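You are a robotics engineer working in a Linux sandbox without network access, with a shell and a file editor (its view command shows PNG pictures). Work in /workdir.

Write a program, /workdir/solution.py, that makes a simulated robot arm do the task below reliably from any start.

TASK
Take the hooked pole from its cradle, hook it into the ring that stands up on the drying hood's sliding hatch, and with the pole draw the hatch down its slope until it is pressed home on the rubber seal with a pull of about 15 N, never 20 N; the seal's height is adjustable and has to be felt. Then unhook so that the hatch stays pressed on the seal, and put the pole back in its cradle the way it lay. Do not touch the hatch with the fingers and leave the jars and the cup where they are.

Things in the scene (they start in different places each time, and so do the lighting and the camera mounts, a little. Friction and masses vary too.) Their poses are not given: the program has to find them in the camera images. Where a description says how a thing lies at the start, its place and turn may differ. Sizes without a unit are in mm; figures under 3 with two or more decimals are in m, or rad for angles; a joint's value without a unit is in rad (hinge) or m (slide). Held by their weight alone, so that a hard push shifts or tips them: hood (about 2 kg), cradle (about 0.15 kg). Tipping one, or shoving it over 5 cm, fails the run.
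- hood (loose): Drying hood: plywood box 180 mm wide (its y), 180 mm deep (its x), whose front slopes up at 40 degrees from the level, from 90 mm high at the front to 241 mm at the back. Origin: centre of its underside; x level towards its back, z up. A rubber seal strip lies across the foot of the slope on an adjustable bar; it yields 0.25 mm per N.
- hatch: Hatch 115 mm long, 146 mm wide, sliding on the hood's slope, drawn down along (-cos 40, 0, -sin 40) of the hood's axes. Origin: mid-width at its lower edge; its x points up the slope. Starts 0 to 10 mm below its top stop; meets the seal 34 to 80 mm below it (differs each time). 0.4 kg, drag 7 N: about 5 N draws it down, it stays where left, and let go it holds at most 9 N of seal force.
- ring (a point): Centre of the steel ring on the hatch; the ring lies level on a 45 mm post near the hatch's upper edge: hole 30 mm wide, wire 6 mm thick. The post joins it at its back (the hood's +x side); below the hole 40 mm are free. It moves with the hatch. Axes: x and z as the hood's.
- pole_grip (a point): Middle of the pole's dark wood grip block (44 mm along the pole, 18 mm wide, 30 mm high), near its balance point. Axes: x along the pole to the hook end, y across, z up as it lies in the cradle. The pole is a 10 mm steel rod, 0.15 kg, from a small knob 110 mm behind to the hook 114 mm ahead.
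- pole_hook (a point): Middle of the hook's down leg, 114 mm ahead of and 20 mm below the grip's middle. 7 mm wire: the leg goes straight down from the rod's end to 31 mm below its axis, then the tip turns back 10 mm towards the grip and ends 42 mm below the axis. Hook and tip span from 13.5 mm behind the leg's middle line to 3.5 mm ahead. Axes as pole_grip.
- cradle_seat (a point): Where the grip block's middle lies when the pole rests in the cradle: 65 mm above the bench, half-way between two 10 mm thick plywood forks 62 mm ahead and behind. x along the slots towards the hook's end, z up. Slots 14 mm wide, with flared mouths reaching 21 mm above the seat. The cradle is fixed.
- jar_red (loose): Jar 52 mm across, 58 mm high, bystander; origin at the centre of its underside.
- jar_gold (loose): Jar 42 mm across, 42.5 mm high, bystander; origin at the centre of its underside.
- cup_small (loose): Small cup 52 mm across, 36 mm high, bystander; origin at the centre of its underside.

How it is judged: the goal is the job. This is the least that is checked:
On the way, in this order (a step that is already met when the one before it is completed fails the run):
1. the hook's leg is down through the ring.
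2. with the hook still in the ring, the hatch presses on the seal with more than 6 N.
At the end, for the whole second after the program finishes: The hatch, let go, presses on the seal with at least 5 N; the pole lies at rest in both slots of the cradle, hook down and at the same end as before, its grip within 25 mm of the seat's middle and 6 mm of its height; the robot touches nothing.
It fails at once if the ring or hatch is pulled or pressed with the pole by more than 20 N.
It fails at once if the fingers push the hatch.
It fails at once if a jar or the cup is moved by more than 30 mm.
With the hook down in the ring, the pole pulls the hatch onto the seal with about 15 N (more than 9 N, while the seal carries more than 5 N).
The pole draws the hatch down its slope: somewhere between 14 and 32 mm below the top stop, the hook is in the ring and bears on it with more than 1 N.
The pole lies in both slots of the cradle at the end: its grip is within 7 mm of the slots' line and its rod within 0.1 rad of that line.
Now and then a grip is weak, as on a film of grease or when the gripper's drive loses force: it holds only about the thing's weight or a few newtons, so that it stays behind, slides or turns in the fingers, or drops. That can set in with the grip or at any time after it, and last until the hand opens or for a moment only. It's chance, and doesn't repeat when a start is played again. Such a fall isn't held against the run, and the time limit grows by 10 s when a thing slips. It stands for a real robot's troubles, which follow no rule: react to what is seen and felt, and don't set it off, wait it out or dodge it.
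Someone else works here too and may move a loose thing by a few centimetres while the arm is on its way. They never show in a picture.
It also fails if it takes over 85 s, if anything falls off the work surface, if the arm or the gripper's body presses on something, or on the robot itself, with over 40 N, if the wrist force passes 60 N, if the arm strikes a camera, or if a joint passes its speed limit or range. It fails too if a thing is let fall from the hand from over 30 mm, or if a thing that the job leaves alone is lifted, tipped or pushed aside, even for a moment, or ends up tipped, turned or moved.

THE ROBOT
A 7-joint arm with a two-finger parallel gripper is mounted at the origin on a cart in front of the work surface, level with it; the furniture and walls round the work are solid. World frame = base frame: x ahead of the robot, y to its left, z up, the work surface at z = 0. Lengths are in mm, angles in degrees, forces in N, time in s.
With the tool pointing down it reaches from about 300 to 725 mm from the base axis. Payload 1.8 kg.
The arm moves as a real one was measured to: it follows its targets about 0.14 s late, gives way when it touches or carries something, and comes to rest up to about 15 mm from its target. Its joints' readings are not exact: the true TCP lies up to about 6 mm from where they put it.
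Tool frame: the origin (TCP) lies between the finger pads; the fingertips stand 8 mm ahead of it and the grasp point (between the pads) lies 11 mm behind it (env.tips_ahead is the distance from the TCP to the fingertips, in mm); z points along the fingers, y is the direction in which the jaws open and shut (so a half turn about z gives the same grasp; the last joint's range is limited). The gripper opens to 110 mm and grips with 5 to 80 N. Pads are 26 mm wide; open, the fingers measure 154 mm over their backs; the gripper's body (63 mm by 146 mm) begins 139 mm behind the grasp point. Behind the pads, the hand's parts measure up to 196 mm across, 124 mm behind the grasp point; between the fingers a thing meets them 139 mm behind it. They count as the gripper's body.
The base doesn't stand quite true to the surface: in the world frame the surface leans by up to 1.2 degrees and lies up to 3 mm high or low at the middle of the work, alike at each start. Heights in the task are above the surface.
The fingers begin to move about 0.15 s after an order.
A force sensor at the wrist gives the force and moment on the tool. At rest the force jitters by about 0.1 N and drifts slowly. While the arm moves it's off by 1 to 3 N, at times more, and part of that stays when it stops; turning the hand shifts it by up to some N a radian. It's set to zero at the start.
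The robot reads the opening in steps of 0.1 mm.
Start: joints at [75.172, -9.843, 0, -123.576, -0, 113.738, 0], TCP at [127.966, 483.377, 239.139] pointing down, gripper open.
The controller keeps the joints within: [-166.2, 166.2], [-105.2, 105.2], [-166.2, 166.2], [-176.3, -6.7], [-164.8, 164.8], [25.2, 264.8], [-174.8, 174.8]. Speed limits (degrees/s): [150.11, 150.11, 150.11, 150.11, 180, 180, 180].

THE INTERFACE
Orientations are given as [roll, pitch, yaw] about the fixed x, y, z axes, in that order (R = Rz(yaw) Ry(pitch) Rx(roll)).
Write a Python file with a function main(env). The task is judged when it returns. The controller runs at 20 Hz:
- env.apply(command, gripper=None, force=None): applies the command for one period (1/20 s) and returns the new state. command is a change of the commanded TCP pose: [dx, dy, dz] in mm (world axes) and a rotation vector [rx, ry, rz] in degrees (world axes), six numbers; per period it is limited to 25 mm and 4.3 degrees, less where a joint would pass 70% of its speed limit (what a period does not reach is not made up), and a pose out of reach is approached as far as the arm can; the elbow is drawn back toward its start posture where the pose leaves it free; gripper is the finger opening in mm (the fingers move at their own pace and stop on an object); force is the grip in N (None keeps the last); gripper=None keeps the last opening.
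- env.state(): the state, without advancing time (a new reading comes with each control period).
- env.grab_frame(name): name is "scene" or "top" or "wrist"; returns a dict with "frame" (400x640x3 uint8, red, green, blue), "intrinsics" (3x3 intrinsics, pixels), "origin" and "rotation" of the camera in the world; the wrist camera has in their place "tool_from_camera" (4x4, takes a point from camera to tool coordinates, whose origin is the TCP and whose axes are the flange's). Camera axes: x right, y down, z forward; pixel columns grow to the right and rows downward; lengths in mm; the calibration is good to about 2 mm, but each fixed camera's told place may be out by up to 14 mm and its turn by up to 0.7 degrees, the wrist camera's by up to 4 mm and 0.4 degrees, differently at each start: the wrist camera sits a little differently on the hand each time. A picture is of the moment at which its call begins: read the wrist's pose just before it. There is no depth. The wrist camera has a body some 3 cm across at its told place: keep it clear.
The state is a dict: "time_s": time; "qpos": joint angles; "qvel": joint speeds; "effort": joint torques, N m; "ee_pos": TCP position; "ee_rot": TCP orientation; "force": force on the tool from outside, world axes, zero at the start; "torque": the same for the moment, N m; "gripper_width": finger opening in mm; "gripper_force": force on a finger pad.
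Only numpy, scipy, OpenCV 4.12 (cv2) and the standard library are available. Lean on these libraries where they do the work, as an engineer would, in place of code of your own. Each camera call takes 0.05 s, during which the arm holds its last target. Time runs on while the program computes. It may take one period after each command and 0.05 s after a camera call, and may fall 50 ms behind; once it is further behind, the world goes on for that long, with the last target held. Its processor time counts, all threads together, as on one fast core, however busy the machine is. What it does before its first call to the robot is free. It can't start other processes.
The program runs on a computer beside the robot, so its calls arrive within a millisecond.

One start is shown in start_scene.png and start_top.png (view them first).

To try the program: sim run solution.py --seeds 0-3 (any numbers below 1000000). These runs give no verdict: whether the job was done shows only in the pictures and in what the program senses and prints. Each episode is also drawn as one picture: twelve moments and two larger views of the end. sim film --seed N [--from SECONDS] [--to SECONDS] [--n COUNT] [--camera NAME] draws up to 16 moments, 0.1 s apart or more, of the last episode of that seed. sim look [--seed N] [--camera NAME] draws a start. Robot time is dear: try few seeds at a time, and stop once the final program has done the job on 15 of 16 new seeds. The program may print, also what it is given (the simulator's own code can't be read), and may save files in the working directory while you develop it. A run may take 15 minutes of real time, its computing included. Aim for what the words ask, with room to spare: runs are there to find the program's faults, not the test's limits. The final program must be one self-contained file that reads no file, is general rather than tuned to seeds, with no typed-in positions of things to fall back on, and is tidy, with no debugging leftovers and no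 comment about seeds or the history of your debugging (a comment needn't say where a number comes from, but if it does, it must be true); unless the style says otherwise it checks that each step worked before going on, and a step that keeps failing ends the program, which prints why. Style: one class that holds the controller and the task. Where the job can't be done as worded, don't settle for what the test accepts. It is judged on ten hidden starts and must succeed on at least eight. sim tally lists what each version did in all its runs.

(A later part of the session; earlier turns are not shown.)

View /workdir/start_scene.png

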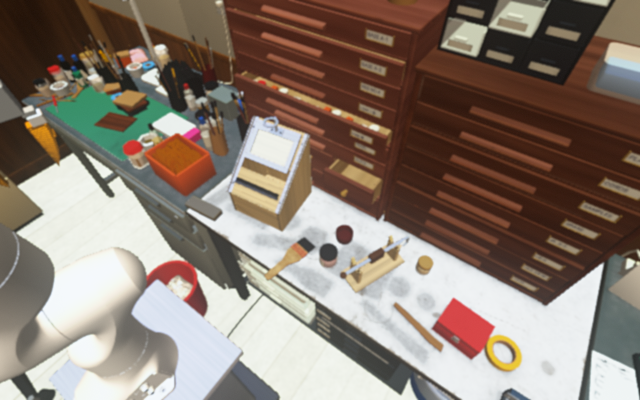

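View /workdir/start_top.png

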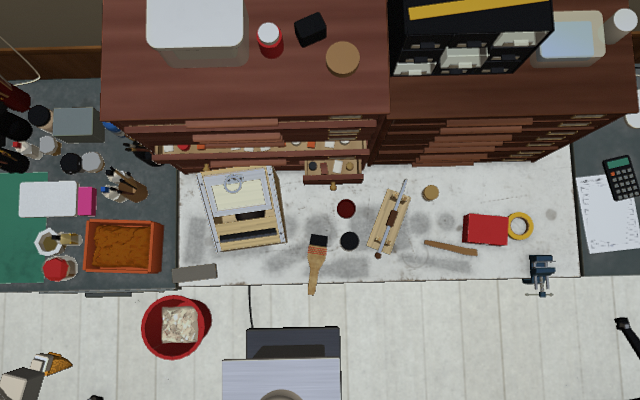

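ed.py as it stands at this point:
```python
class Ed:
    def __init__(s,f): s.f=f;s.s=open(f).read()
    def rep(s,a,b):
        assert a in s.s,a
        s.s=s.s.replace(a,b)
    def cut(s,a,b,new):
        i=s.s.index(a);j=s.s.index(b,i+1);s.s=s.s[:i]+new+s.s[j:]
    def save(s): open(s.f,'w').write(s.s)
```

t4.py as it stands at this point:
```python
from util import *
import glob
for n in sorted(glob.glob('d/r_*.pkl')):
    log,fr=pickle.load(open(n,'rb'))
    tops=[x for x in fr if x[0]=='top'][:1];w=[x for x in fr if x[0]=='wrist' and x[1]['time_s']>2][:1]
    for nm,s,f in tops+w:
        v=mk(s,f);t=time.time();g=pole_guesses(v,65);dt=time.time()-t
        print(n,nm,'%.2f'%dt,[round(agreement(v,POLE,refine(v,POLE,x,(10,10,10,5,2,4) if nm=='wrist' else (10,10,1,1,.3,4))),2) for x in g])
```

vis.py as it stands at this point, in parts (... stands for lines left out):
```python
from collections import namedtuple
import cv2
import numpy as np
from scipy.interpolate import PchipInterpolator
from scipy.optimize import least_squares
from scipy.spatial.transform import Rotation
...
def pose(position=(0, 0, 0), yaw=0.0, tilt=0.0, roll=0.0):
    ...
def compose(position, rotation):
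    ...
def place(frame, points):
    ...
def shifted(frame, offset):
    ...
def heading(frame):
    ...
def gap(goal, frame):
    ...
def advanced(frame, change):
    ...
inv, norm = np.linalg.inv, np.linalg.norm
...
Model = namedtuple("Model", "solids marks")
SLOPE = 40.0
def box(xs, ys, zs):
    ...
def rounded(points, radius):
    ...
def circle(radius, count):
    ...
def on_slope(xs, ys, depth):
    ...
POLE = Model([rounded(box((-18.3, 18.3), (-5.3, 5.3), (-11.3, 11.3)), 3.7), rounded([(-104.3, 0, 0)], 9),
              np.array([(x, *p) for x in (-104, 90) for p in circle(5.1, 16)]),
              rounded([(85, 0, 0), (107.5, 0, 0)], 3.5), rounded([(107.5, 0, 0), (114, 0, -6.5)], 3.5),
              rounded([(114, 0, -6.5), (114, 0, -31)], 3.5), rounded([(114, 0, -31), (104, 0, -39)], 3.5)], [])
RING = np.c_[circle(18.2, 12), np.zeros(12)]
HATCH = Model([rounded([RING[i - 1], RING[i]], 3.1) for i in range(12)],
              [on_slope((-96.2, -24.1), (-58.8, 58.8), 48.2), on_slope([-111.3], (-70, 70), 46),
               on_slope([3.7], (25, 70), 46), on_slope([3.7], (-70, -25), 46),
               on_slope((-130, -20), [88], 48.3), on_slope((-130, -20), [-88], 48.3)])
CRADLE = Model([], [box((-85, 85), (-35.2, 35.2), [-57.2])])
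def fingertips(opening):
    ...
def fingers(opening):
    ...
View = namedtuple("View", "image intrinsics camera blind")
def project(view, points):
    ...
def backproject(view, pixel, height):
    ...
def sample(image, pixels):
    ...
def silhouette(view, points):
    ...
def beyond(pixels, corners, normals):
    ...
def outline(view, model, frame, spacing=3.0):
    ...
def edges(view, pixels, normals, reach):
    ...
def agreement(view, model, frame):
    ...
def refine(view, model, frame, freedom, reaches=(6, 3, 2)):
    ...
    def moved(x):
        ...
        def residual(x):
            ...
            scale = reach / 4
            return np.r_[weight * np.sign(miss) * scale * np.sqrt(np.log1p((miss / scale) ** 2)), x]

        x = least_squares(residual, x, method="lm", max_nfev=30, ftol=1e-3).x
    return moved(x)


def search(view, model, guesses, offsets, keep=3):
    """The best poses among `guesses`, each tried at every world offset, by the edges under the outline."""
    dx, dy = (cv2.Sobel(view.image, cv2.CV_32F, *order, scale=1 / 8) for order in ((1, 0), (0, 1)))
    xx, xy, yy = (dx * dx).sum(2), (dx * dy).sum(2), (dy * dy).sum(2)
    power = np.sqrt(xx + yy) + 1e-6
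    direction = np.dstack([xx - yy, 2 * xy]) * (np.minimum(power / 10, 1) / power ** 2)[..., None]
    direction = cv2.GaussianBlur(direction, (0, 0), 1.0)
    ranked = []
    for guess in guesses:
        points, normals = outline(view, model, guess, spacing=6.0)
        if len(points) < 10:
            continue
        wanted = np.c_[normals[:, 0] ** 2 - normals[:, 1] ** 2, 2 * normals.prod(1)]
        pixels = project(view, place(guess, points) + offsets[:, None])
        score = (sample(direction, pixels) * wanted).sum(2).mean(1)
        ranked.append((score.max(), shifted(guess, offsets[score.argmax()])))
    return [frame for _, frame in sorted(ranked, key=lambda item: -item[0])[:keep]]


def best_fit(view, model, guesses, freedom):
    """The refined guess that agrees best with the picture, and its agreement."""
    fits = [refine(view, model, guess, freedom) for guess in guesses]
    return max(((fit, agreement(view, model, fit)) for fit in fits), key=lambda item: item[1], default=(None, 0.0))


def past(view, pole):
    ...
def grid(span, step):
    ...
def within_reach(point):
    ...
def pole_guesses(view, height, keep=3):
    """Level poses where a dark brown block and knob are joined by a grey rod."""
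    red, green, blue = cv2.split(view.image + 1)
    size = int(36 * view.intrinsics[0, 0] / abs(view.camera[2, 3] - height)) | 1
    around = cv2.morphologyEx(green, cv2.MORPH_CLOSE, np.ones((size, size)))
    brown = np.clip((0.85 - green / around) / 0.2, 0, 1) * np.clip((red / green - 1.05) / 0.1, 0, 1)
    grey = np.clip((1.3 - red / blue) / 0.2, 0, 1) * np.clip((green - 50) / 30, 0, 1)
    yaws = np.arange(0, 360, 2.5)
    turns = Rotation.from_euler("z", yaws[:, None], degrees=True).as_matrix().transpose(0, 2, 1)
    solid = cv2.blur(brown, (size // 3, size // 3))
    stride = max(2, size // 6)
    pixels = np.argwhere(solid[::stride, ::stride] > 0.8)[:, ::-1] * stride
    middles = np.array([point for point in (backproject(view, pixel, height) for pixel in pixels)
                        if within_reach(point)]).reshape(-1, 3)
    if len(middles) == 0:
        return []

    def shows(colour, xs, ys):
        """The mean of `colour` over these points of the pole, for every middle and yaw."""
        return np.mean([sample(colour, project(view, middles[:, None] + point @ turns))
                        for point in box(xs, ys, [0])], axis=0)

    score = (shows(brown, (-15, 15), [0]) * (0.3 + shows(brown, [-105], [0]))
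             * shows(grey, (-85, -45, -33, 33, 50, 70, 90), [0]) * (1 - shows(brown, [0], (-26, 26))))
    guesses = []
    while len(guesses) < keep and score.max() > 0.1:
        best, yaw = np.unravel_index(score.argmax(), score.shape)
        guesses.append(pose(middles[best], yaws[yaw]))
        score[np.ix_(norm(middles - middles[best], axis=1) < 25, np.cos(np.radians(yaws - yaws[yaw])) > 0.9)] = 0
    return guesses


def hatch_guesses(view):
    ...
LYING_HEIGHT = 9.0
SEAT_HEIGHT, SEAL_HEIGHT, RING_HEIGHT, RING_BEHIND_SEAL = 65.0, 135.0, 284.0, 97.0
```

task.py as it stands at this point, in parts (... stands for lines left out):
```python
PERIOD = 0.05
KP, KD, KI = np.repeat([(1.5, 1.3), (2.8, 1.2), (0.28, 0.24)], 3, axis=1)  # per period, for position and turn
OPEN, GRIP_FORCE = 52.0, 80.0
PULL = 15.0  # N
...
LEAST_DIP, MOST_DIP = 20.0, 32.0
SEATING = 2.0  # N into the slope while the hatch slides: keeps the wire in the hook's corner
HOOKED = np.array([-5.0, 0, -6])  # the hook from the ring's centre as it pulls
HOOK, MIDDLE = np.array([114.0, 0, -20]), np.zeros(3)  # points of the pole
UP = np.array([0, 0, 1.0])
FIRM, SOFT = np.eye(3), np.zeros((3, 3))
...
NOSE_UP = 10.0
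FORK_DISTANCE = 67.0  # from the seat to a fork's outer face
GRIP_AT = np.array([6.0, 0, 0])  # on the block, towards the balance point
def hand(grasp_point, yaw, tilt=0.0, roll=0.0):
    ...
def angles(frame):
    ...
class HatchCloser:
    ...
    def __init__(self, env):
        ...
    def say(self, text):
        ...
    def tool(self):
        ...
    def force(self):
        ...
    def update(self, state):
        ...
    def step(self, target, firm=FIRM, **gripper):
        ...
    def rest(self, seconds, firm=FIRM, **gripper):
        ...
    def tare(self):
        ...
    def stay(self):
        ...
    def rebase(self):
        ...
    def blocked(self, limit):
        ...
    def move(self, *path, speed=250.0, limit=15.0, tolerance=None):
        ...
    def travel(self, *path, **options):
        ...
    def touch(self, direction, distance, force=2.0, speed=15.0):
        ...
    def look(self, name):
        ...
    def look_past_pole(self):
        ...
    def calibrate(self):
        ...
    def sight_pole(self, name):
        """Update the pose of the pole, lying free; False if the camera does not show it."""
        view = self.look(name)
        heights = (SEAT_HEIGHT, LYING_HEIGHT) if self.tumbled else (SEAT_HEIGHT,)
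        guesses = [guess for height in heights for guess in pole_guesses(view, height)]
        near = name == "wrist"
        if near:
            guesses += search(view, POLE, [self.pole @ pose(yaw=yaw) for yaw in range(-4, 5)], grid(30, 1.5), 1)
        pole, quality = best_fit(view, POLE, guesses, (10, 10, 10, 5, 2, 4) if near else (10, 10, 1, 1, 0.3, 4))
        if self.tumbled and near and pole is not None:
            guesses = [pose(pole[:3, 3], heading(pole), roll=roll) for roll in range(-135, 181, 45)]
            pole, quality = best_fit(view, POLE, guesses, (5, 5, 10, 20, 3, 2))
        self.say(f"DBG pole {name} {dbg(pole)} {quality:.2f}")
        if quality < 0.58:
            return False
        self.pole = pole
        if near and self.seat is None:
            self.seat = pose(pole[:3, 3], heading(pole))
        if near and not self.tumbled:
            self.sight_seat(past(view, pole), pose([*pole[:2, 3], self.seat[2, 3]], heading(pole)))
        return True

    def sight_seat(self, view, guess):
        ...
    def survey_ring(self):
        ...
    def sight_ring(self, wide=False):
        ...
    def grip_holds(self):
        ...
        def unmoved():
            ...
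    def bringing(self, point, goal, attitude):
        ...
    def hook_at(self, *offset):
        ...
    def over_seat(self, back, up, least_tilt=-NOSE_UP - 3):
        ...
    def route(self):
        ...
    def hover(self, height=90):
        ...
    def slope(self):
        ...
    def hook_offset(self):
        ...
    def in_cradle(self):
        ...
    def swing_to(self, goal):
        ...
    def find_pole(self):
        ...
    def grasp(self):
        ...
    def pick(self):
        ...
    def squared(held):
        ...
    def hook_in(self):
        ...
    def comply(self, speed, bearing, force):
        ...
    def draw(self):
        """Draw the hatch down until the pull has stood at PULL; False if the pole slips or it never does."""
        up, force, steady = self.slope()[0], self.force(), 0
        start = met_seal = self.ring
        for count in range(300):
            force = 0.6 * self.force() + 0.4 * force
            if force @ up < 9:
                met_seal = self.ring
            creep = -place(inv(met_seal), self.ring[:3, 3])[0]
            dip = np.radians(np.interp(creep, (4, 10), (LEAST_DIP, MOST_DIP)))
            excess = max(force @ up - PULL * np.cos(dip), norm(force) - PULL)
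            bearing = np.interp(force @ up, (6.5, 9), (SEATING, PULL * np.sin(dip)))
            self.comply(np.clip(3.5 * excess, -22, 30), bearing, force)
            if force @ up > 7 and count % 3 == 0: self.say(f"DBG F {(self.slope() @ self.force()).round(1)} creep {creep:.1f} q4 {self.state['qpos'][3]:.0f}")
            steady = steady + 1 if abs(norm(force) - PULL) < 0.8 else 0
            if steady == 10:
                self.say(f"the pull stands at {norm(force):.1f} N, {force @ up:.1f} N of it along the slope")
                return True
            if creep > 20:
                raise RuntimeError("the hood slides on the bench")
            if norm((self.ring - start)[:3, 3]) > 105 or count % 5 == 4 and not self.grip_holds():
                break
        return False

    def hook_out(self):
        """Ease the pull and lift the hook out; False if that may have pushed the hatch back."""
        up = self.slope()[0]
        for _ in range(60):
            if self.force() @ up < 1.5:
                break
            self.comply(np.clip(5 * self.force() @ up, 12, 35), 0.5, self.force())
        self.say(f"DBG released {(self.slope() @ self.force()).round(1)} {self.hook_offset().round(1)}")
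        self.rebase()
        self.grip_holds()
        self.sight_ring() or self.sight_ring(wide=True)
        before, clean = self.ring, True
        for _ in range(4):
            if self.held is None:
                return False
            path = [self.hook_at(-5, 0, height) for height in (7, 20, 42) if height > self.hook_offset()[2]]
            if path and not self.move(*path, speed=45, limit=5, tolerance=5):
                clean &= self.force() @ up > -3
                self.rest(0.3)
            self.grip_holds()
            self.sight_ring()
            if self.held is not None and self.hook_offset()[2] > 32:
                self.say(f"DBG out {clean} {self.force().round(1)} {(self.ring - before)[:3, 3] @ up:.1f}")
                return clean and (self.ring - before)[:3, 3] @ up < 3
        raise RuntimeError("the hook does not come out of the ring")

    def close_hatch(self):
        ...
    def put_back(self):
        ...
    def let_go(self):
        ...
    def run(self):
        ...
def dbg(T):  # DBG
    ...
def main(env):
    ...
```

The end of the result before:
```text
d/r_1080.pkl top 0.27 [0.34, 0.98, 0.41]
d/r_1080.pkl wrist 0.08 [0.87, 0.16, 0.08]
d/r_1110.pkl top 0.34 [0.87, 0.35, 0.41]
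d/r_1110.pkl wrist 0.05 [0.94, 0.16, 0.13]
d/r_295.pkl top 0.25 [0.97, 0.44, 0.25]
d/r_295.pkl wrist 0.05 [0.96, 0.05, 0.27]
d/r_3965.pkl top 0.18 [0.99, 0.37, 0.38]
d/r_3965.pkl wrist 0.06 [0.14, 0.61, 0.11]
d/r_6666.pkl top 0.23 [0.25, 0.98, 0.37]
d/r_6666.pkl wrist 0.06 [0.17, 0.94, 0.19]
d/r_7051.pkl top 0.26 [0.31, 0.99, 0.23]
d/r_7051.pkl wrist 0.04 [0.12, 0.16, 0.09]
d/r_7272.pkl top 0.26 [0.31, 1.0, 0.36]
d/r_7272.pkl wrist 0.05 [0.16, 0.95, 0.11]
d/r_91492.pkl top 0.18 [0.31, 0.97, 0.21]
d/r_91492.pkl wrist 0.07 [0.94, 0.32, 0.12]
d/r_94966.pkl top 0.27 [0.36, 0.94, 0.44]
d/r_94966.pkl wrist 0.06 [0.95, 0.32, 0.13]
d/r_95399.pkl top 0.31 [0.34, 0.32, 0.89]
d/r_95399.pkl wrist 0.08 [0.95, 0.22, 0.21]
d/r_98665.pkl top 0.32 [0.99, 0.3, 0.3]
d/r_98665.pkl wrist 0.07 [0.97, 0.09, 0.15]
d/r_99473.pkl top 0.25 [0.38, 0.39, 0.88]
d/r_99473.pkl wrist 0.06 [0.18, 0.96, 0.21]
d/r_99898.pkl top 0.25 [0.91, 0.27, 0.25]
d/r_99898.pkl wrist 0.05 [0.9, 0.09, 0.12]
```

```bash
cd /workdir; python3 - <<'E'
from ed import *
e=Ed('vis.py')
e.cut("def search(","    ranked = []",'''def edge_field(view):
    """For each pixel, the edge's strength (at most 1) times the cosine and sine of twice its normal's angle."""
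    dx, dy = (cv2.Sobel(view.image, cv2.CV_32F, *order, scale=1 / 8) for order in ((1, 0), (0, 1)))
    xx, xy, yy = (dx * dx).sum(2), (dx * dy).sum(2), (dy * dy).sum(2)
    power = np.sqrt(xx + yy) + 1e-6
    field = np.dstack([xx - yy, 2 * xy]) * (np.minimum(power / 10, 1) / power ** 2)[..., None]
    return cv2.GaussianBlur(field, (0, 0), 1.0)


def doubled(normals):
    """Normals in the form that edge_field() uses."""
    return np.c_[normals[:, 0] ** 2 - normals[:, 1] ** 2, 2 * normals.prod(1)] / (normals ** 2).sum(1, keepdims=True)


def search(view, model, guesses, offsets, keep=3):
    """The best poses among `guesses`, each tried at every world offset, by the edges under the outline."""
    field = edge_field(view)
''')
e.rep("        wanted = np.c_[normals[:, 0] ** 2 - normals[:, 1] ** 2, 2 * normals.prod(1)]\n","")
e.rep("(sample(direction, pixels) * wanted)","(sample(field, pixels) * doubled(normals))")
e.rep('''    score = (shows(brown, (-15, 15), [0]) * (0.3 + shows(brown, [-105], [0]))
             * shows(grey, (-85, -45, -33, 33, 50, 70, 90), [0]) * (1 - shows(brown, [0], (-26, 26))))
''','''    across = project(view, middles[0] + turns[:, 1]) - project(view, middles[0])
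    sides = (shows(edge_field(view), (-85, -40, 35, 50, 80), (-5, 5)) * doubled(across)).sum(2)
    score = (shows(brown, (-15, 15), [0]) * (0.5 + shows(brown, [-105], [0])) * (1 - shows(brown, [0], (-26, 26)))
             * shows(grey, (-85, -40, 35, 50, 80), [0]) ** 2 * sides)
''')
e.rep("score.max() > 0.1","score.max() > 0.03").__class__
e.rep("np.arange(0, 360, 2.5)","np.arange(0, 360, 2.0)")
e.save()
E
python3 t4.py
```

```text
d/r_1080.pkl top 0.43 [0.98, 0.4, 0.38]
d/r_1080.pkl wrist 0.16 [0.87, 0.7, 0.19]
d/r_1110.pkl top 0.71 [0.87, 0.81, 0.46]
d/r_1110.pkl wrist 0.10 [0.94, 0.8, 0.16]
d/r_295.pkl top 0.55 [0.97, 0.88, 0.33]
d/r_295.pkl wrist 0.13 [0.96, 0.69, 0.0]
d/r_3965.pkl top 0.41 [0.99, 0.28, 0.44]
d/r_3965.pkl wrist 0.14 [0.88, 0.72, 0.12]
d/r_6666.pkl top 0.53 [0.98, 0.4, 0.49]
d/r_6666.pkl wrist 0.16 [0.95, 0.77, 0.0]
d/r_7051.pkl top 0.50 [0.97, 0.49, 0.43]
d/r_7051.pkl wrist 0.10 [0.92, 0.74, 0.0]
d/r_7272.pkl top 0.56 [1.0, 0.42, 0.35]
d/r_7272.pkl wrist 0.11 [0.96, 0.69, 0.21]
d/r_91492.pkl top 0.37 [0.97, 0.76, 0.34]
d/r_91492.pkl wrist 0.15 [0.84, 0.75, 0.66]
d/r_94966.pkl top 0.53 [0.92, 0.37, 0.79]
d/r_94966.pkl wrist 0.12 [0.95, 0.77, 0.17]
d/r_95399.pkl top 0.50 [0.89, 0.41, 0.78]
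d/r_95399.pkl wrist 0.15 [0.76, 0.51, 0.17]
d/r_98665.pkl top 0.55 [0.99, 0.47, 0.47]
d/r_98665.pkl wrist 0.16 [0.89, 0.74, 0.24]
d/r_99473.pkl top 0.53 [0.86, 0.42, 0.42]
d/r_99473.pkl wrist 0.14 [0.81, 0.25, 0.16]
d/r_99898.pkl top 0.52 [0.93, 0.81, 0.46]
d/r_99898.pkl wrist 0.11 [0.9, 0.69, 0.16]
```

```bash
cd /workdir; python3 - <<'E'
from ed import *
e=Ed('vis.py')
e.cut("def best_fit(","def past(",'''def best_fit(view, model, guesses, freedom, handicap=0.0):
    """The refined guess that agrees best with the picture, and its agreement; each later guess has a `handicap`."""
    fits = [refine(view, model, guess, freedom) for guess in guesses]
    if not fits:
        return None, 0.0
    qualities = np.array([agreement(view, model, fit) for fit in fits])
    best = np.argmax(qualities - handicap * np.arange(len(fits)))
    return fits[best], qualities[best]


''')
e.save()
e=Ed('task.py')
e.cut("        heights = (SEAT","        self.say(f\"DBG pole {name}",'''        near = name == "wrist"
        freedom = (10, 10, 10, 5, 2, 4) if near else (10, 10, 1, 1, 0.3, 4)
        heights = (SEAT_HEIGHT, LYING_HEIGHT) if self.tumbled else (SEAT_HEIGHT,)
        fits = [best_fit(view, POLE, pole_guesses(view, height), freedom, 0.08) for height in heights]
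        if near:
            guesses = search(view, POLE, [self.pole @ pose(yaw=yaw) for yaw in range(-4, 5)], grid(30, 1.5), 1)
            fits.append(best_fit(view, POLE, guesses, freedom))
        pole, quality = max(fits, key=lambda fit: fit[1])
        if near and self.tumbled and pole is not None:
            guesses = [pose(pole[:3, 3], heading(pole), roll=roll) for roll in range(-135, 181, 45)]
            pole, quality = best_fit(view, POLE, guesses, (5, 5, 10, 20, 3, 2))
''')
e.save()
E
cat vis.py task.py rec.py > dev.py; sim run dev.py --seeds 7,8,13 > o.txt; cut -c1-130 o.txt
```

```text
seed 7: ran (35.67 s, 1.22 s of it while the program computed)
  peaks (forces smoothed over 0.04 s; joint_speed as a share of its limit): {'wrist_N': 13.1, 'joint_speed': 0.42}
  printed:
      0.0 s  DBG mount -0.5 -0.1 -1.8 -0.0 0.0 0.0 0.96
      0.1 s  DBG top ring 582.0 102.4 284.4 6.4 0.4 -0.1 0.78
      0.1 s  DBG pole top 450.9 -364.6 65.0 -13.3 0.0 0.1 0.99
      3.9 s  DBG pole wrist 448.8 -359.8 62.0 -13.1 -0.1 0.6 0.95
      3.9 s  DBG seat 451.8 -360.4 61.9 -13.3 -0.2 0.1 0.92
      3.9 s  DBG lying -3.0 -0.1 0.0 0.1 -0.1 0.6
      6.0 s  DBG pole2 449.2 -359.9 62.8 -13.1 0.1 0.4 0.91
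      8.1 s  DBG grasp -0.1 0.2 1.2 -0.0 -0.0 0.0 F [-1.7  0.7  2.9]
      8.1 s  DBG grasp2 -5.3 0.1 11.2 0.2 10.2 0.0
      9.3 s  DBG top ring 581.8 102.4 284.3 6.5 0.5 -0.1 0.80
     12.2 s  DBG ring 584.9 107.2 280.9 6.2 -0.1 0.2 0.85
     13.7 s  DBG ring 582.0 107.4 285.5 5.9 0.6 -0.4 0.89
     16.1 s  DBG in [-0.1 -0.8  0.4] [-6.9 -1.9  8.4]
     17.2 s  DBG seated True [-1.9 -0.8  2.7] [ 1.1 -1.4 -2.8]
     20.6 s  DBG F [ 8.9 -0.   1.3] creep -0.0 q4 -165
     20.8 s  DBG F [10.8  0.1  2.4] creep 0.3 q4 -165
     21.0 s  DBG F [11.1  0.   2.9] creep 0.4 q4 -165
     21.2 s  DBG F [11.9 -0.1  3.8] creep 0.5 q4 -165
     21.3 s  DBG F [12.1 -0.1  4. ] creep 0.6 q4 -165
     21.5 s  DBG F [12.3 -0.1  3.5] creep 0.6 q4 -165
     21.7 s  DBG F [12.9 -0.   3.8] creep 0.7 q4 -165
     21.9 s  DBG F [13.8  0.   4.2] creep 0.9 q4 -165
     22.1 s  DBG F [13.8  0.1  4.2] creep 0.9 q4 -165
     22.2 s  DBG F [13.6  0.1  5.1] creep 0.7 q4 -165
     22.4 s  DBG F [13.7 -0.3  5.3] creep 0.3 q4 -165
     22.5 s  the pull stands at 14.6 N, 13.7 N of it along the slope
     23.5 s  DBG released [1.3 0.6 0.8] [-5.  0. -6.]
     23.5 s  DBG ring 552.4 105.1 260.3 6.7 0.5 1.0 0.79
     25.4 s  DBG ring 552.3 104.7 260.2 5.9 0.5 -0.4 0.89
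     25.4 s  DBG out True [0.4 0.2 0.3] -0.1
     25.4 s  the hatch has come down 39 mm and is home
     29.0 s  DBG seat 452.4 -360.4 61.5 -13.1 -0.1 0.1 0.91
     32.2 s  DBG down [0.2 0.5 3.4] 0.4 -0.0 2.1 0.2 0.0 0.0
     34.0 s  DBG pole wrist 452.5 -360.7 62.2 -13.1 -0.2 -0.2 0.94
     34.0 s  DBG seat 452.0 -360.3 61.9 -13.3 -0.2 0.1 0.91
     34.0 s  DBG lying 0.6 -0.2 0.2 0.2 -0.2 -0.2
     34.0 s  done: the hatch is on its seal and the pole in its cradle
    DBG saved d/r_98665.pkl
seed 8: ran (35.49 s, 1.04 s of it while the program computed)
  peaks (forces smoothed over 0.04 s; joint_speed as a share of its limit): {'wrist_N': 13.65, 'joint_speed': 0.44}
  printed:
      0.0 s  DBG mount -1.6 -0.5 -1.8 0.0 -0.0 -0.0 0.91
      0.1 s  DBG top ring 581.5 102.7 284.8 11.1 -0.2 -0.3 0.85
      0.1 s  DBG pole top 470.3 -349.6 65.0 3.7 0.0 0.1 0.86
      3.9 s  DBG pole wrist 472.8 -337.9 62.2 3.9 0.1 0.4 0.97
      3.9 s  DBG seat 476.3 -337.7 62.0 3.9 -0.1 -0.0 0.97
      3.9 s  DBG lying -3.6 0.1 0.0 -0.0 0.1 0.4
      5.6 s  DBG pole2 472.9 -337.8 63.3 4.0 0.5 0.1 0.92
      7.7 s  DBG grasp 0.2 0.2 1.6 -0.0 0.0 0.0 F [-0.4  0.   1.8]
      7.7 s  DBG grasp2 -5.8 -0.1 11.7 -0.0 10.6 -0.1
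      9.0 s  DBG top ring 581.8 102.3 284.6 11.1 -0.3 -0.2 0.90
     11.8 s  DBG ring 579.9 114.3 282.4 11.2 -0.1 0.1 0.89
     13.2 s  DBG ring 577.1 114.2 286.6 11.0 0.7 -0.4 0.92
     15.3 s  DBG in [-0.4  2.3 -0.3] [-7.   2.1  8. ]
     16.4 s  DBG seated True [-2.5  0.3  2.1] [ 0.6  1.2 -2.4]
     20.2 s  DBG F [9.5 0.  1.3] creep -0.0 q4 -166
     20.4 s  DBG F [10.7 -0.5  3. ] creep 0.2 q4 -167
     20.6 s  DBG F [11.3 -0.   3.2] creep 0.3 q4 -167
     20.8 s  DBG F [12.1  0.2  3.5] creep 0.5 q4 -167
     20.9 s  DBG F [12.1  0.3  3.6] creep 0.5 q4 -167
     21.1 s  DBG F [12.1  0.4  3.9] creep 0.5 q4 -167
     21.3 s  DBG F [13.   0.2  4.2] creep 0.7 q4 -167
     21.4 s  DBG F [13.7  0.2  4.1] creep 0.8 q4 -167
     21.6 s  DBG F [13.5 -0.1  4.6] creep 0.7 q4 -167
     21.9 s  DBG F [13.5 -0.2  5.3] creep 0.4 q4 -166
     22.0 s  DBG F [13.9 -0.4  5.3] creep 0.2 q4 -166
     22.2 s  DBG F [13.7 -0.8  5.5] creep 0.2 q4 -166
     22.2 s  the pull stands at 14.8 N, 13.8 N of it along the slope
     23.4 s  DBG released [0.9 0.3 0.7] [-5.  0. -6.]
     23.4 s  DBG ring 543.9 108.0 257.3 11.7 0.5 1.0 0.82
     25.1 s  DBG ring 543.9 107.8 257.4 11.1 0.6 -0.4 0.91
     25.1 s  DBG out True [ 0.1  0.  -0.4] -0.0
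     25.1 s  the hatch has come down 45 mm and is home
     28.6 s  DBG seat 476.0 -338.1 61.7 4.0 0.1 0.0 0.94
     32.1 s  DBG down [-0.4 -0.1  3. ] 0.2 -0.1 2.3 -0.0 0.0 -0.1
     33.9 s  DBG pole wrist 476.3 -338.7 62.8 3.9 0.3 0.0 0.93
     33.9 s  DBG seat 476.7 -337.9 62.4 3.8 -0.2 0.0 0.92
     33.9 s  DBG lying -0.5 -0.8 0.6 0.1 0.3 0.0
     33.9 s  done: the hatch is on its seal and the pole in its cradle
    DBG saved d/r_99473.pkl
seed 13: ran (37.4 s, 1.6 s of it while the program computed)
  peaks (forces smoothed over 0.04 s; joint_speed as a share of its limit): {'wrist_N': 13.88, 'joint_speed': 0.5}; upsets: ['hood
  printed:
      0.0 s  DBG mount -0.2 3.0 -2.6 0.0 -0.0 -0.0 0.91
      0.1 s  DBG top ring 607.3 155.0 283.9 6.0 0.1 -0.1 0.85
      0.1 s  DBG pole top 489.1 -234.7 65.0 -23.0 0.0 0.2 0.98
      3.5 s  DBG pole wrist 472.6 -242.0 64.1 -22.5 0.2 0.6 0.89
      3.5 s  DBG seat 467.7 -239.2 63.9 -22.3 0.0 -0.0 0.92
      3.5 s  DBG lying 5.6 -0.8 0.0 -0.2 0.2 0.6
      5.8 s  DBG pole2 472.4 -241.5 64.2 -22.5 0.4 0.5 0.87
      7.8 s  DBG grasp 0.1 0.3 0.7 0.0 0.0 -0.0 F [-1.  -0.6  4.8]
      7.8 s  DBG grasp2 -6.3 0.1 10.6 0.0 10.5 0.0
      9.1 s  DBG top ring 607.1 155.1 283.7 6.1 0.2 -0.1 0.83
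     12.0 s  DBG ring 589.7 148.1 284.0 6.2 -0.0 0.3 0.90
     13.1 s  DBG ring 594.6 146.5 274.1 4.1 -0.4 -1.1 0.29
     13.1 s  the hatch has come down 0 mm
     14.1 s  DBG ring 571.6 120.2 284.5 6.6 0.2 1.0 0.93
     15.4 s  DBG ring 572.9 121.0 283.3 6.6 -0.5 0.7 0.90
     17.4 s  DBG in [0.3 0.3 0.3] [-7.2  0.1  8. ]
     18.1 s  DBG seated True [-3.5 -0.9  3.1] [-2.6 -0.1  1.6]
     22.6 s  DBG F [8.5 0.1 1.7] creep -0.0 q4 -169
     22.8 s  DBG F [9.8 0.2 1.3] creep 0.2 q4 -170
     22.9 s  DBG F [11.  -0.1  3. ] creep 0.3 q4 -170
     23.1 s  DBG F [11.6  0.2  3.2] creep 0.4 q4 -170
     23.3 s  DBG F [11.9 -0.   3.8] creep 0.6 q4 -170
     23.5 s  DBG F [12.2 -0.1  4.2] creep 0.6 q4 -170
     23.6 s  DBG F [12.4 -0.3  4.3] creep 0.6 q4 -170
     23.9 s  DBG F [13.  -0.4  4.6] creep 0.7 q4 -170
     24.0 s  DBG F [13.7 -0.3  4.5] creep 0.8 q4 -170
     24.2 s  DBG F [13.4 -0.4  5. ] creep 0.7 q4 -170
     24.4 s  DBG F [13.7 -0.1  5.4] creep 0.6 q4 -170
     24.6 s  DBG F [13.9 -0.4  5.2] creep 0.4 q4 -169
     24.6 s  the pull stands at 14.8 N, 13.8 N of it along the slope
     25.6 s  DBG released [1.5 0.  1. ] [-5.  0. -6.]
     25.7 s  DBG ring 525.3 116.4 244.2 6.5 0.2 0.6 0.82
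     27.4 s  DBG ring 526.2 116.1 243.9 6.5 -0.1 0.7 0.92
     27.4 s  DBG out True [-0.1  0.5  0.1] 0.5
     27.4 s  the hatch has come down 61 mm and is home
     30.6 s  DBG seat 467.7 -239.3 63.6 -22.3 -0.1 0.0 0.92
     33.9 s  DBG down [0.3 0.4 3.6] 0.2 -0.0 1.2 0.0 -0.0 -0.0
     35.7 s  DBG pole wrist 468.3 -240.1 63.9 -22.4 0.2 -0.3 0.93
     35.7 s  DBG seat 468.3 -239.5 64.6 -22.6 -0.2 -0.0 0.80
     35.7 s  DBG lying 0.3 -0.6 -0.2 0.1 0.2 -0.3
     35.7 s  done: the hatch is on its seal and the pole in its cradle
    DBG saved d/r_1080.pkl
seed 7 drawn, picture: /workdir/pics/film_28_7.png
seed 8 drawn, picture: /workdir/pics/film_28_8.png
seed 13 drawn, picture: /workdir/pics/film_28_13.png
3 run
```

```bash
cd /workdir; python3 - <<'E'
from ed import *
e=Ed('task.py')
e.rep('''            path = [self.hook_at(-5, 0, height) for height in (7, 20, 42) if height > self.hook_offset()[2]]
''','''            x, y, z = self.hook_offset()
            line = (-5, 0) if np.hypot(x, y) < 16 else (x, y)
            path = [self.hook_at(*line, height) for height in (7, 20, 42) if height > z]
''')
e.rep("if force @ up > 7 and count % 3 == 0:","if creep > 2.5 and count % 3 == 0:")
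e.save()
E
cat > sm.sh <<'E'
grep -E "^seed.*ran|peaks|Stopped|blocked|slip|out of|stands|come down|done|saved|Error|held|refound|DBG F|fail|Trace" ${1:-o.txt} | sed 's/peaks (forces.*limit)//' | cut -c1-220
E
cat vis.py task.py rec.py > dev.py; sim run dev.py --seeds 14-25 > o.txt; sh sm.sh
```

```text
seed 14: ran (47.55 s, 1.7 s of it while the program computed)
  : {'wrist_N': 12.68, 'joint_speed': 0.36}
     10.5 s  DBG held 1.2 0.3 -9.6 0.1 0.4 -0.1 0.93 w 13.6 g 80
     10.5 s  DBG refound 1.2 0.1 -12.8 0.0 0.4 -0.0 0.98
     10.5 s  the pole has slipped in the fingers
     34.6 s  the pull stands at 14.8 N, 13.5 N of it along the slope
     37.4 s  the hatch has come down 49 mm and is home
     45.9 s  done: the hatch is on its seal and the pole in its cradle
    DBG saved d/r_90182.pkl
seed 15: ran (36.37 s, 1.17 s of it while the program computed)
  : {'wrist_N': 13.41, 'joint_speed': 0.47}
     22.9 s  the pull stands at 14.6 N, 13.5 N of it along the slope
     25.7 s  the hatch has come down 33 mm and is home
     34.7 s  done: the hatch is on its seal and the pole in its cradle
    DBG saved d/r_478.pkl
seed 16: ran (37.48 s, 1.63 s of it while the program computed)
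  : {'wrist_N': 13.41, 'joint_speed': 0.44}; upsets: ['hood was moved 20 mm at 13.6 s']
     13.9 s  the hatch has come down 0 mm
     24.1 s  the pull stands at 15.0 N, 14.0 N of it along the slope
     26.8 s  the hatch has come down 33 mm and is home
     35.8 s  done: the hatch is on its seal and the pole in its cradle
    DBG saved d/r_99377.pkl
seed 17: ran (35.38 s, 1.18 s of it while the program computed)
  : {'wrist_N': 13.72, 'joint_speed': 0.49}
     22.6 s  the pull stands at 14.8 N, 13.6 N of it along the slope
     25.5 s  the hatch has come down 48 mm and is home
     33.7 s  done: the hatch is on its seal and the pole in its cradle
    DBG saved d/r_99803.pkl
  : {'wrist_N': 5.66, 'joint_speed': 0.46}; upsets: ['hood was moved 35 mm at 20.6 s']
    DBG saved d/r_91014.pkl
seed 19: ran (61.7 s, 2.05 s of it while the program computed)
  : {'wrist_N': 13.79, 'joint_speed': 0.46}
     17.6 s  DBG held 0.1 -0.3 -0.7 -0.3 6.6 0.1 0.78 w 16.3 g 29
     17.6 s  DBG refound -1.0 -0.1 -3.7 0.1 12.9 0.0 0.94
     17.6 s  the pole has slipped in the fingers
     19.3 s  the hatch has come down -0 mm
     47.9 s  the pull stands at 14.8 N, 13.8 N of it along the slope
     50.6 s  the hatch has come down 50 mm and is home
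     60.0 s  done: the hatch is on its seal and the pole in its cradle
    DBG saved d/r_5245.pkl
seed 20: ran (40.26 s, 1.71 s of it while the program computed)
  : {'wrist_N': 13.43, 'joint_speed': 0.48}; upsets: ['hood was moved 26 mm at 12.8 s']
     13.3 s  the hatch has come down 0 mm
     26.9 s  the pull stands at 14.7 N, 13.9 N of it along the slope
     29.9 s  the hatch has come down 76 mm and is home
     38.5 s  done: the hatch is on its seal and the pole in its cradle
    DBG saved d/r_90948.pkl
seed 21: ran (36.31 s, 1.26 s of it while the program computed)
  : {'wrist_N': 13.11, 'joint_speed': 0.49}
     23.0 s  the pull stands at 14.8 N, 13.8 N of it along the slope
     25.9 s  the hatch has come down 62 mm and is home
     34.6 s  done: the hatch is on its seal and the pole in its cradle
    DBG saved d/r_4657.pkl
seed 22: ran (37.68 s, 1.28 s of it while the program computed)
  : {'wrist_N': 13.61, 'joint_speed': 0.4}
     24.6 s  the pull stands at 14.6 N, 13.6 N of it along the slope
     27.4 s  the hatch has come down 56 mm and is home
     36.0 s  done: the hatch is on its seal and the pole in its cradle
    DBG saved d/r_99256.pkl
seed 23: ran (40.91 s, 1.56 s of it while the program computed)
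  : {'wrist_N': 13.56, 'joint_speed': 0.48}; upsets: ['hood was moved 27 mm at 13.0 s']
     14.8 s  the hatch has come down 0 mm
     27.1 s  the pull stands at 14.5 N, 13.6 N of it along the slope
     29.9 s  the hatch has come down 60 mm and is home
     39.3 s  done: the hatch is on its seal and the pole in its cradle
    DBG saved d/r_99095.pkl
seed 24: ran (38.61 s, 1.61 s of it while the program computed)
  : {'wrist_N': 13.2, 'joint_speed': 0.5}; upsets: ['hood was moved 35 mm at 13.4 s']
     14.1 s  the hatch has come down 0 mm
     24.5 s  DBG F [ 9.1 -0.5  4.2] creep 3.5 q4 -175
     24.7 s  DBG F [11.3  0.7  3.4] creep 2.7 q4 -174
     24.8 s  DBG F [11.8 -0.2  5. ] creep 3.1 q4 -174
     25.0 s  DBG F [12.9 -0.7  4.1] creep 2.9 q4 -174
     25.2 s  DBG F [13.1  1.2  5.2] creep 2.9 q4 -174
     25.4 s  DBG F [12.8  0.6  4.7] creep 2.9 q4 -174
     25.6 s  DBG F [13.7 -0.5  4.1] creep 3.0 q4 -173
     25.7 s  DBG F [14.4  0.8  6. ] creep 2.8 q4 -173
     25.9 s  DBG F [14.6  0.3  4.9] creep 3.2 q4 -173
     26.1 s  DBG F [13.9  0.3  5.7] creep 3.0 q4 -173
     26.3 s  DBG F [13.7  0.2  5.6] creep 3.0 q4 -173
     26.3 s  the pull stands at 14.9 N, 13.8 N of it along the slope
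     28.9 s  the hatch has come down 74 mm and is home
     36.9 s  done: the hatch is on its seal and the pole in its cradle
    DBG saved d/r_2234.pkl
seed 25: ran (35.89 s, 1.14 s of it while the program computed)
  : {'wrist_N': 13.17, 'joint_speed': 0.42}
     22.3 s  the pull stands at 14.8 N, 13.8 N of it along the slope
     25.2 s  the hatch has come down 42 mm and is home
     34.3 s  done: the hatch is on its seal and the pole in its cradle
    DBG saved d/r_92354.pkl
```

```bash
cd /workdir; awk '/^seed (14|18|19|23): /{p=1} /^seed (15|20|24): /{p=0} p' o.txt | cut -c1-150; grep -n "seed 18" o.txt
```

```text
seed 14: ran (47.55 s, 1.7 s of it while the program computed)
  peaks (forces smoothed over 0.04 s; joint_speed as a share of its limit): {'wrist_N': 12.68, 'joint_speed': 0.36}
  printed:
      0.0 s  DBG mount -2.1 1.4 -1.1 0.0 -0.0 0.0 0.91
      0.1 s  DBG top ring 569.7 108.9 284.4 13.5 0.2 -0.2 0.89
      0.2 s  DBG pole top 449.2 -300.1 65.0 -0.1 0.0 0.1 0.94
      4.2 s  DBG pole wrist 451.7 -309.9 62.8 -0.3 0.2 0.8 0.93
      4.2 s  DBG seat 443.6 -309.6 63.4 -1.1 -0.6 0.2 0.81
      4.2 s  DBG lying 8.1 -0.2 0.0 0.7 0.2 0.8
      7.2 s  DBG pole2 451.8 -309.8 63.6 -0.3 0.6 0.7 0.90
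      9.3 s  DBG grasp -0.6 -0.1 0.3 0.0 -0.0 -0.0 F [-0.6 -1.9  1.4]
      9.3 s  DBG grasp2 -5.5 -0.1 10.1 0.1 10.6 0.2
     10.5 s  DBG held 1.2 0.3 -9.6 0.1 0.4 -0.1 0.93 w 13.6 g 80
     10.5 s  DBG refound 1.2 0.1 -12.8 0.0 0.4 -0.0 0.98
     10.5 s  the pole has slipped in the fingers
     11.2 s  DBG seat 441.7 -309.7 61.8 -1.0 -0.3 0.1 0.82
     14.6 s  DBG down [-0.8  0.2  3.4] 0.0 -0.2 0.4 0.1 0.0 -0.0
     16.3 s  DBG pole wrist 441.9 -310.0 62.6 -1.0 0.3 0.1 0.94
     16.3 s  DBG seat 446.0 -309.5 62.9 -1.0 -0.5 0.1 0.80
     16.3 s  DBG lying -4.1 -0.7 -0.2 -0.0 0.3 0.1
     18.2 s  DBG pole2 441.9 -310.0 63.3 -1.0 0.5 0.3 0.93
     20.2 s  DBG grasp 0.2 0.0 0.0 0.0 -0.0 -0.0 F [ 0.1  0.5 -0.2]
     20.2 s  DBG grasp2 -6.1 -0.1 9.9 0.1 10.4 0.2
     21.5 s  DBG top ring 569.7 108.9 284.3 13.5 0.2 -0.2 0.87
     24.2 s  DBG ring 572.8 98.5 282.7 12.7 0.8 -0.2 0.84
     25.6 s  DBG ring 573.0 98.7 282.8 13.0 0.7 -0.1 0.90
     27.6 s  DBG in [ 0.8  0.8 -0.2] [-7.6  1.1  6.9]
     28.9 s  DBG seated True [-1.5 -1.8  2.5] [ 2.  -1.  -4.1]
     34.6 s  the pull stands at 14.8 N, 13.5 N of it along the slope
     35.6 s  DBG released [ 1.4 -0.4  3. ] [-5. -0. -6.]
     35.7 s  DBG ring 537.8 91.0 250.7 13.0 0.5 -0.1 0.95
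     37.4 s  DBG ring 539.5 90.7 247.1 13.5 0.2 0.7 0.81
     37.4 s  DBG out True [ 0.6 -0.2  0.1] -1.1
     37.4 s  the hatch has come down 49 mm and is home
     40.5 s  DBG seat 458.7 -309.9 61.7 -0.8 -0.3 0.1 0.88
     44.1 s  DBG down [-0.7  0.3  3.3] 0.0 -0.3 0.7 0.1 -0.0 -0.0
     45.9 s  DBG pole wrist 458.8 -310.1 63.0 -0.9 0.1 -0.0 0.94
     45.9 s  DBG seat 459.2 -309.8 62.0 -0.8 -0.3 0.1 0.89
     45.9 s  DBG lying -0.4 -0.2 0.2 -0.2 0.1 -0.0
     45.9 s  done: the hatch is on its seal and the pole in its cradle
    DBG saved d/r_90182.pkl
seed 18: stopped at 29.52 s: the arm or the gripper's body pressed on something with over 40 N (29.52 s, 0.98 s of it while the program computed)
  peaks (forces smoothed over 0.04 s; joint_speed as a share of its limit): {'wrist_N': 5.66, 'joint_speed': 0.46}; upsets: ['hood was moved 35 mm at 
  printed:
      0.0 s  DBG mount -2.8 1.2 -3.4 0.0 -0.0 -0.0 0.91
      0.1 s  DBG top ring 579.4 131.4 283.6 1.7 0.3 -0.0 0.84
      0.2 s  DBG pole top 457.8 -258.5 65.0 3.6 0.0 0.0 0.97
      3.7 s  DBG pole wrist 454.7 -267.9 63.5 3.7 0.2 0.4 0.95
      3.7 s  DBG seat 454.6 -268.3 62.0 3.5 0.1 0.1 0.79
      3.7 s  DBG lying 0.1 0.4 0.0 0.2 0.2 0.4
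      6.6 s  DBG pole2 454.6 -267.6 63.6 3.7 0.5 0.4 0.94
      8.7 s  DBG grasp -0.7 0.0 0.4 0.0 -0.0 -0.0 F [-2.9 -1.1  4.7]
      8.7 s  DBG grasp2 -5.1 -0.0 10.2 -0.1 10.6 0.1
     10.0 s  DBG top ring 579.4 131.5 283.6 1.7 0.3 -0.0 0.84
     12.9 s  DBG ring 573.5 127.6 282.5 1.7 0.7 -0.1 0.87
     15.5 s  DBG ring 573.7 128.3 282.5 1.8 0.7 -0.0 0.92
     17.4 s  DBG in [-0.4  1.6  0.5] [-7.5  1.2  7.7]
     18.5 s  DBG seated True [-2.5  0.8  2.7] [ 0.8 -0.  -3.2]
    DBG saved d/r_91014.pkl
seed 19: ran (61.7 s, 2.05 s of it while the program computed)
  peaks (forces smoothed over 0.04 s; joint_speed as a share of its limit): {'wrist_N': 13.79, 'joint_speed': 0.46}
  printed:
      0.0 s  DBG mount -1.2 -1.5 -0.7 0.0 -0.0 -0.0 0.89
      0.1 s  DBG top ring 587.7 163.6 283.9 1.5 0.3 -0.1 0.81
      0.2 s  DBG pole top 461.9 -216.4 65.0 2.3 -0.0 0.1 0.94
      3.5 s  DBG pole wrist 452.4 -229.4 63.5 1.9 0.6 0.4 0.90
      3.5 s  DBG seat 455.9 -228.5 63.8 1.9 -0.2 -0.0 0.89
      3.5 s  DBG lying -3.5 -0.8 0.0 -0.1 0.6 0.4
      6.3 s  DBG pole2 452.0 -229.2 64.0 1.9 0.9 0.3 0.88
      8.3 s  DBG grasp -0.6 -0.0 0.2 0.0 0.0 -0.0 F [-0.5  1.1  5.4]
      8.3 s  DBG grasp2 -5.7 -0.1 10.0 -0.1 10.9 0.1
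      9.6 s  DBG top ring 587.7 163.6 283.8 1.3 0.3 -0.2 0.81
     12.4 s  DBG ring 583.7 150.9 278.9 1.3 -0.7 0.8 0.80
     13.8 s  DBG ring 582.9 151.6 278.8 1.4 -0.6 0.6 0.78
     15.9 s  DBG in [ 0.3 -0.7  0.7] [-6.3 -1.9  8.5]
     17.6 s  DBG seated False [-0.8 -0.5 -0.1] [ 6.3  0.2 -9.8]
     17.6 s  DBG released [-0.7 -0.5  0.4] [ 6.3  0.2 -9.8]
     17.6 s  DBG held 0.1 -0.3 -0.7 -0.3 6.6 0.1 0.78 w 16.3 g 29
     17.6 s  DBG refound -1.0 -0.1 -3.7 0.1 12.9 0.0 0.94
     17.6 s  the pole has slipped in the fingers
     17.7 s  DBG ring 579.8 152.5 282.3 0.5 0.4 -0.4 0.68
     19.3 s  DBG ring 580.0 152.2 282.5 1.7 0.5 1.1 0.78
     19.3 s  DBG out True [-0.3  0.5  0.2] 0.3
     19.3 s  the hatch has come down -0 mm
     22.7 s  DBG seat 455.2 -229.4 63.0 1.9 -0.1 0.1 0.95
     26.6 s  DBG down [-0.9 -0.4  3.9] 0.2 0.0 -0.1 -0.1 10.8 -0.0
     28.4 s  DBG pole wrist 455.8 -229.5 63.8 1.7 0.4 -0.2 0.92
     28.4 s  DBG seat 455.8 -228.7 63.2 2.0 -0.1 0.0 0.93
     28.4 s  DBG lying -0.0 -0.8 0.2 -0.4 0.4 -0.2
     30.0 s  DBG pole2 455.0 -229.4 63.8 1.7 0.8 -0.2 0.87
     32.0 s  DBG grasp 0.4 -0.1 0.0 -0.0 -0.0 -0.0 F [-0.   0.4  0.1]
     32.0 s  DBG grasp2 -6.3 -0.1 10.0 -0.1 10.9 0.2
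     36.0 s  DBG ring 578.0 152.2 286.3 1.0 0.6 -0.1 0.80
     38.5 s  DBG ring 577.6 153.5 286.2 0.9 0.8 -0.1 0.78
     40.5 s  DBG in [ 0.1  2.  -0.6] [-7.5  1.1  7.8]
     41.6 s  DBG seated True [-2.1  0.6  2.1] [ 1.5 -0.4 -3.8]
     47.9 s  the pull stands at 14.8 N, 13.8 N of it along the slope
     48.8 s  DBG released [1.3 0.8 2.5] [-5.  0. -6.]
     48.9 s  DBG ring 539.2 155.2 252.1 1.1 1.1 -0.4 0.61
     50.6 s  DBG ring 542.7 152.8 249.3 1.3 -0.1 0.3 0.83
     50.6 s  DBG out True [0.  1.4 0. ] 0.8
     50.6 s  the hatch has come down 50 mm and is home
     54.5 s  DBG seat 455.3 -228.4 62.8 2.0 -0.2 0.1 0.96
     58.2 s  DBG down [-0.6  0.3  2.2] 0.1 -0.4 0.8 -0.1 0.0 -0.0
     60.0 s  DBG pole wrist 455.8 -229.2 63.3 1.7 0.4 -0.1 0.93
     60.0 s  DBG seat 456.0 -228.8 63.3 2.1 -0.3 0.1 0.95
     60.0 s  DBG lying -0.1 -0.4 -0.2 -0.4 0.4 -0.1
     60.0 s  done: the hatch is on its seal and the pole in its cradle
    DBG saved d/r_5245.pkl
seed 23: ran (40.91 s, 1.56 s of it while the program computed)
  peaks (forces smoothed over 0.04 s; joint_speed as a share of its limit): {'wrist_N': 13.56, 'joint_speed': 0.48}; upsets: ['hood was moved 27 mm at
  printed:
      0.0 s  DBG mount -1.4 1.2 -3.9 0.0 -0.0 -0.0 0.90
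      0.1 s  DBG top ring 588.9 104.9 284.8 1.0 0.0 0.1 0.80
      0.1 s  DBG pole top 482.1 -313.4 65.0 -13.7 0.0 0.1 0.98
      4.0 s  DBG pole wrist 486.1 -301.5 63.0 -12.7 -0.1 0.4 0.96
      4.0 s  DBG seat 482.4 -300.2 61.1 -12.3 -0.3 0.1 0.78
      4.0 s  DBG lying 3.9 -0.5 0.0 -0.4 -0.1 0.4
      6.0 s  DBG pole2 486.5 -301.4 63.8 -12.6 0.0 0.3 0.93
      8.0 s  DBG grasp 0.2 -0.1 1.0 0.0 0.0 -0.0 F [0.4 1.1 3.5]
      8.0 s  DBG grasp2 -5.9 0.0 10.8 -0.0 10.0 0.1
      9.3 s  DBG top ring 589.0 104.9 284.7 1.0 0.1 0.2 0.79
     12.2 s  DBG ring 583.8 119.5 288.2 2.5 0.5 -0.4 0.83
     14.8 s  DBG ring 587.4 117.6 284.5 2.3 0.5 -0.0 0.31
     14.8 s  the hatch has come down 0 mm
     15.7 s  DBG ring 586.8 146.4 288.5 2.5 0.5 -0.4 0.86
     17.3 s  DBG ring 589.8 146.2 284.5 2.5 -0.6 -0.6 0.84
     19.3 s  DBG in [-0.3  0.2 -0.1] [-7.2 -0.6  7.8]
     20.2 s  DBG seated True [-2.9  0.1  1.9] [-1.2 -0.2 -0.3]
     27.1 s  the pull stands at 14.5 N, 13.6 N of it along the slope
     28.1 s  DBG released [1.4 0.5 0.9] [-5.  0. -6.]
     28.1 s  DBG ring 542.3 144.8 246.5 2.8 0.1 0.3 0.84
     29.9 s  DBG ring 542.7 144.5 246.8 2.8 -0.0 0.5 0.93
     29.9 s  DBG out True [-0.7  0.1 -0.4] 0.5
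     29.9 s  the hatch has come down 60 mm and is home
     33.6 s  DBG seat 483.9 -300.8 59.7 -12.6 -0.3 0.3 0.93
     37.5 s  DBG down [0.7 1.1 3.5] -0.1 -0.3 2.3 -0.0 -0.0 -0.0
     39.3 s  DBG pole wrist 483.4 -301.7 63.0 -12.5 -0.2 0.2 0.96
     39.3 s  DBG seat 484.1 -300.9 62.9 -12.6 -0.2 0.1 0.68
     39.3 s  DBG lying -0.5 -0.9 0.0 0.0 -0.2 0.2
     39.3 s  done: the hatch is on its seal and the pole in its cradle
    DBG saved d/r_99095.pkl
135:seed 18: stopped at 29.52 s: the arm or the gripper's body pressed on something with over 40 N (29.52 s, 0.98 s of it while the program computed)
407:seed 18 drawn, picture: /workdir/pics/film_40_18.png
```

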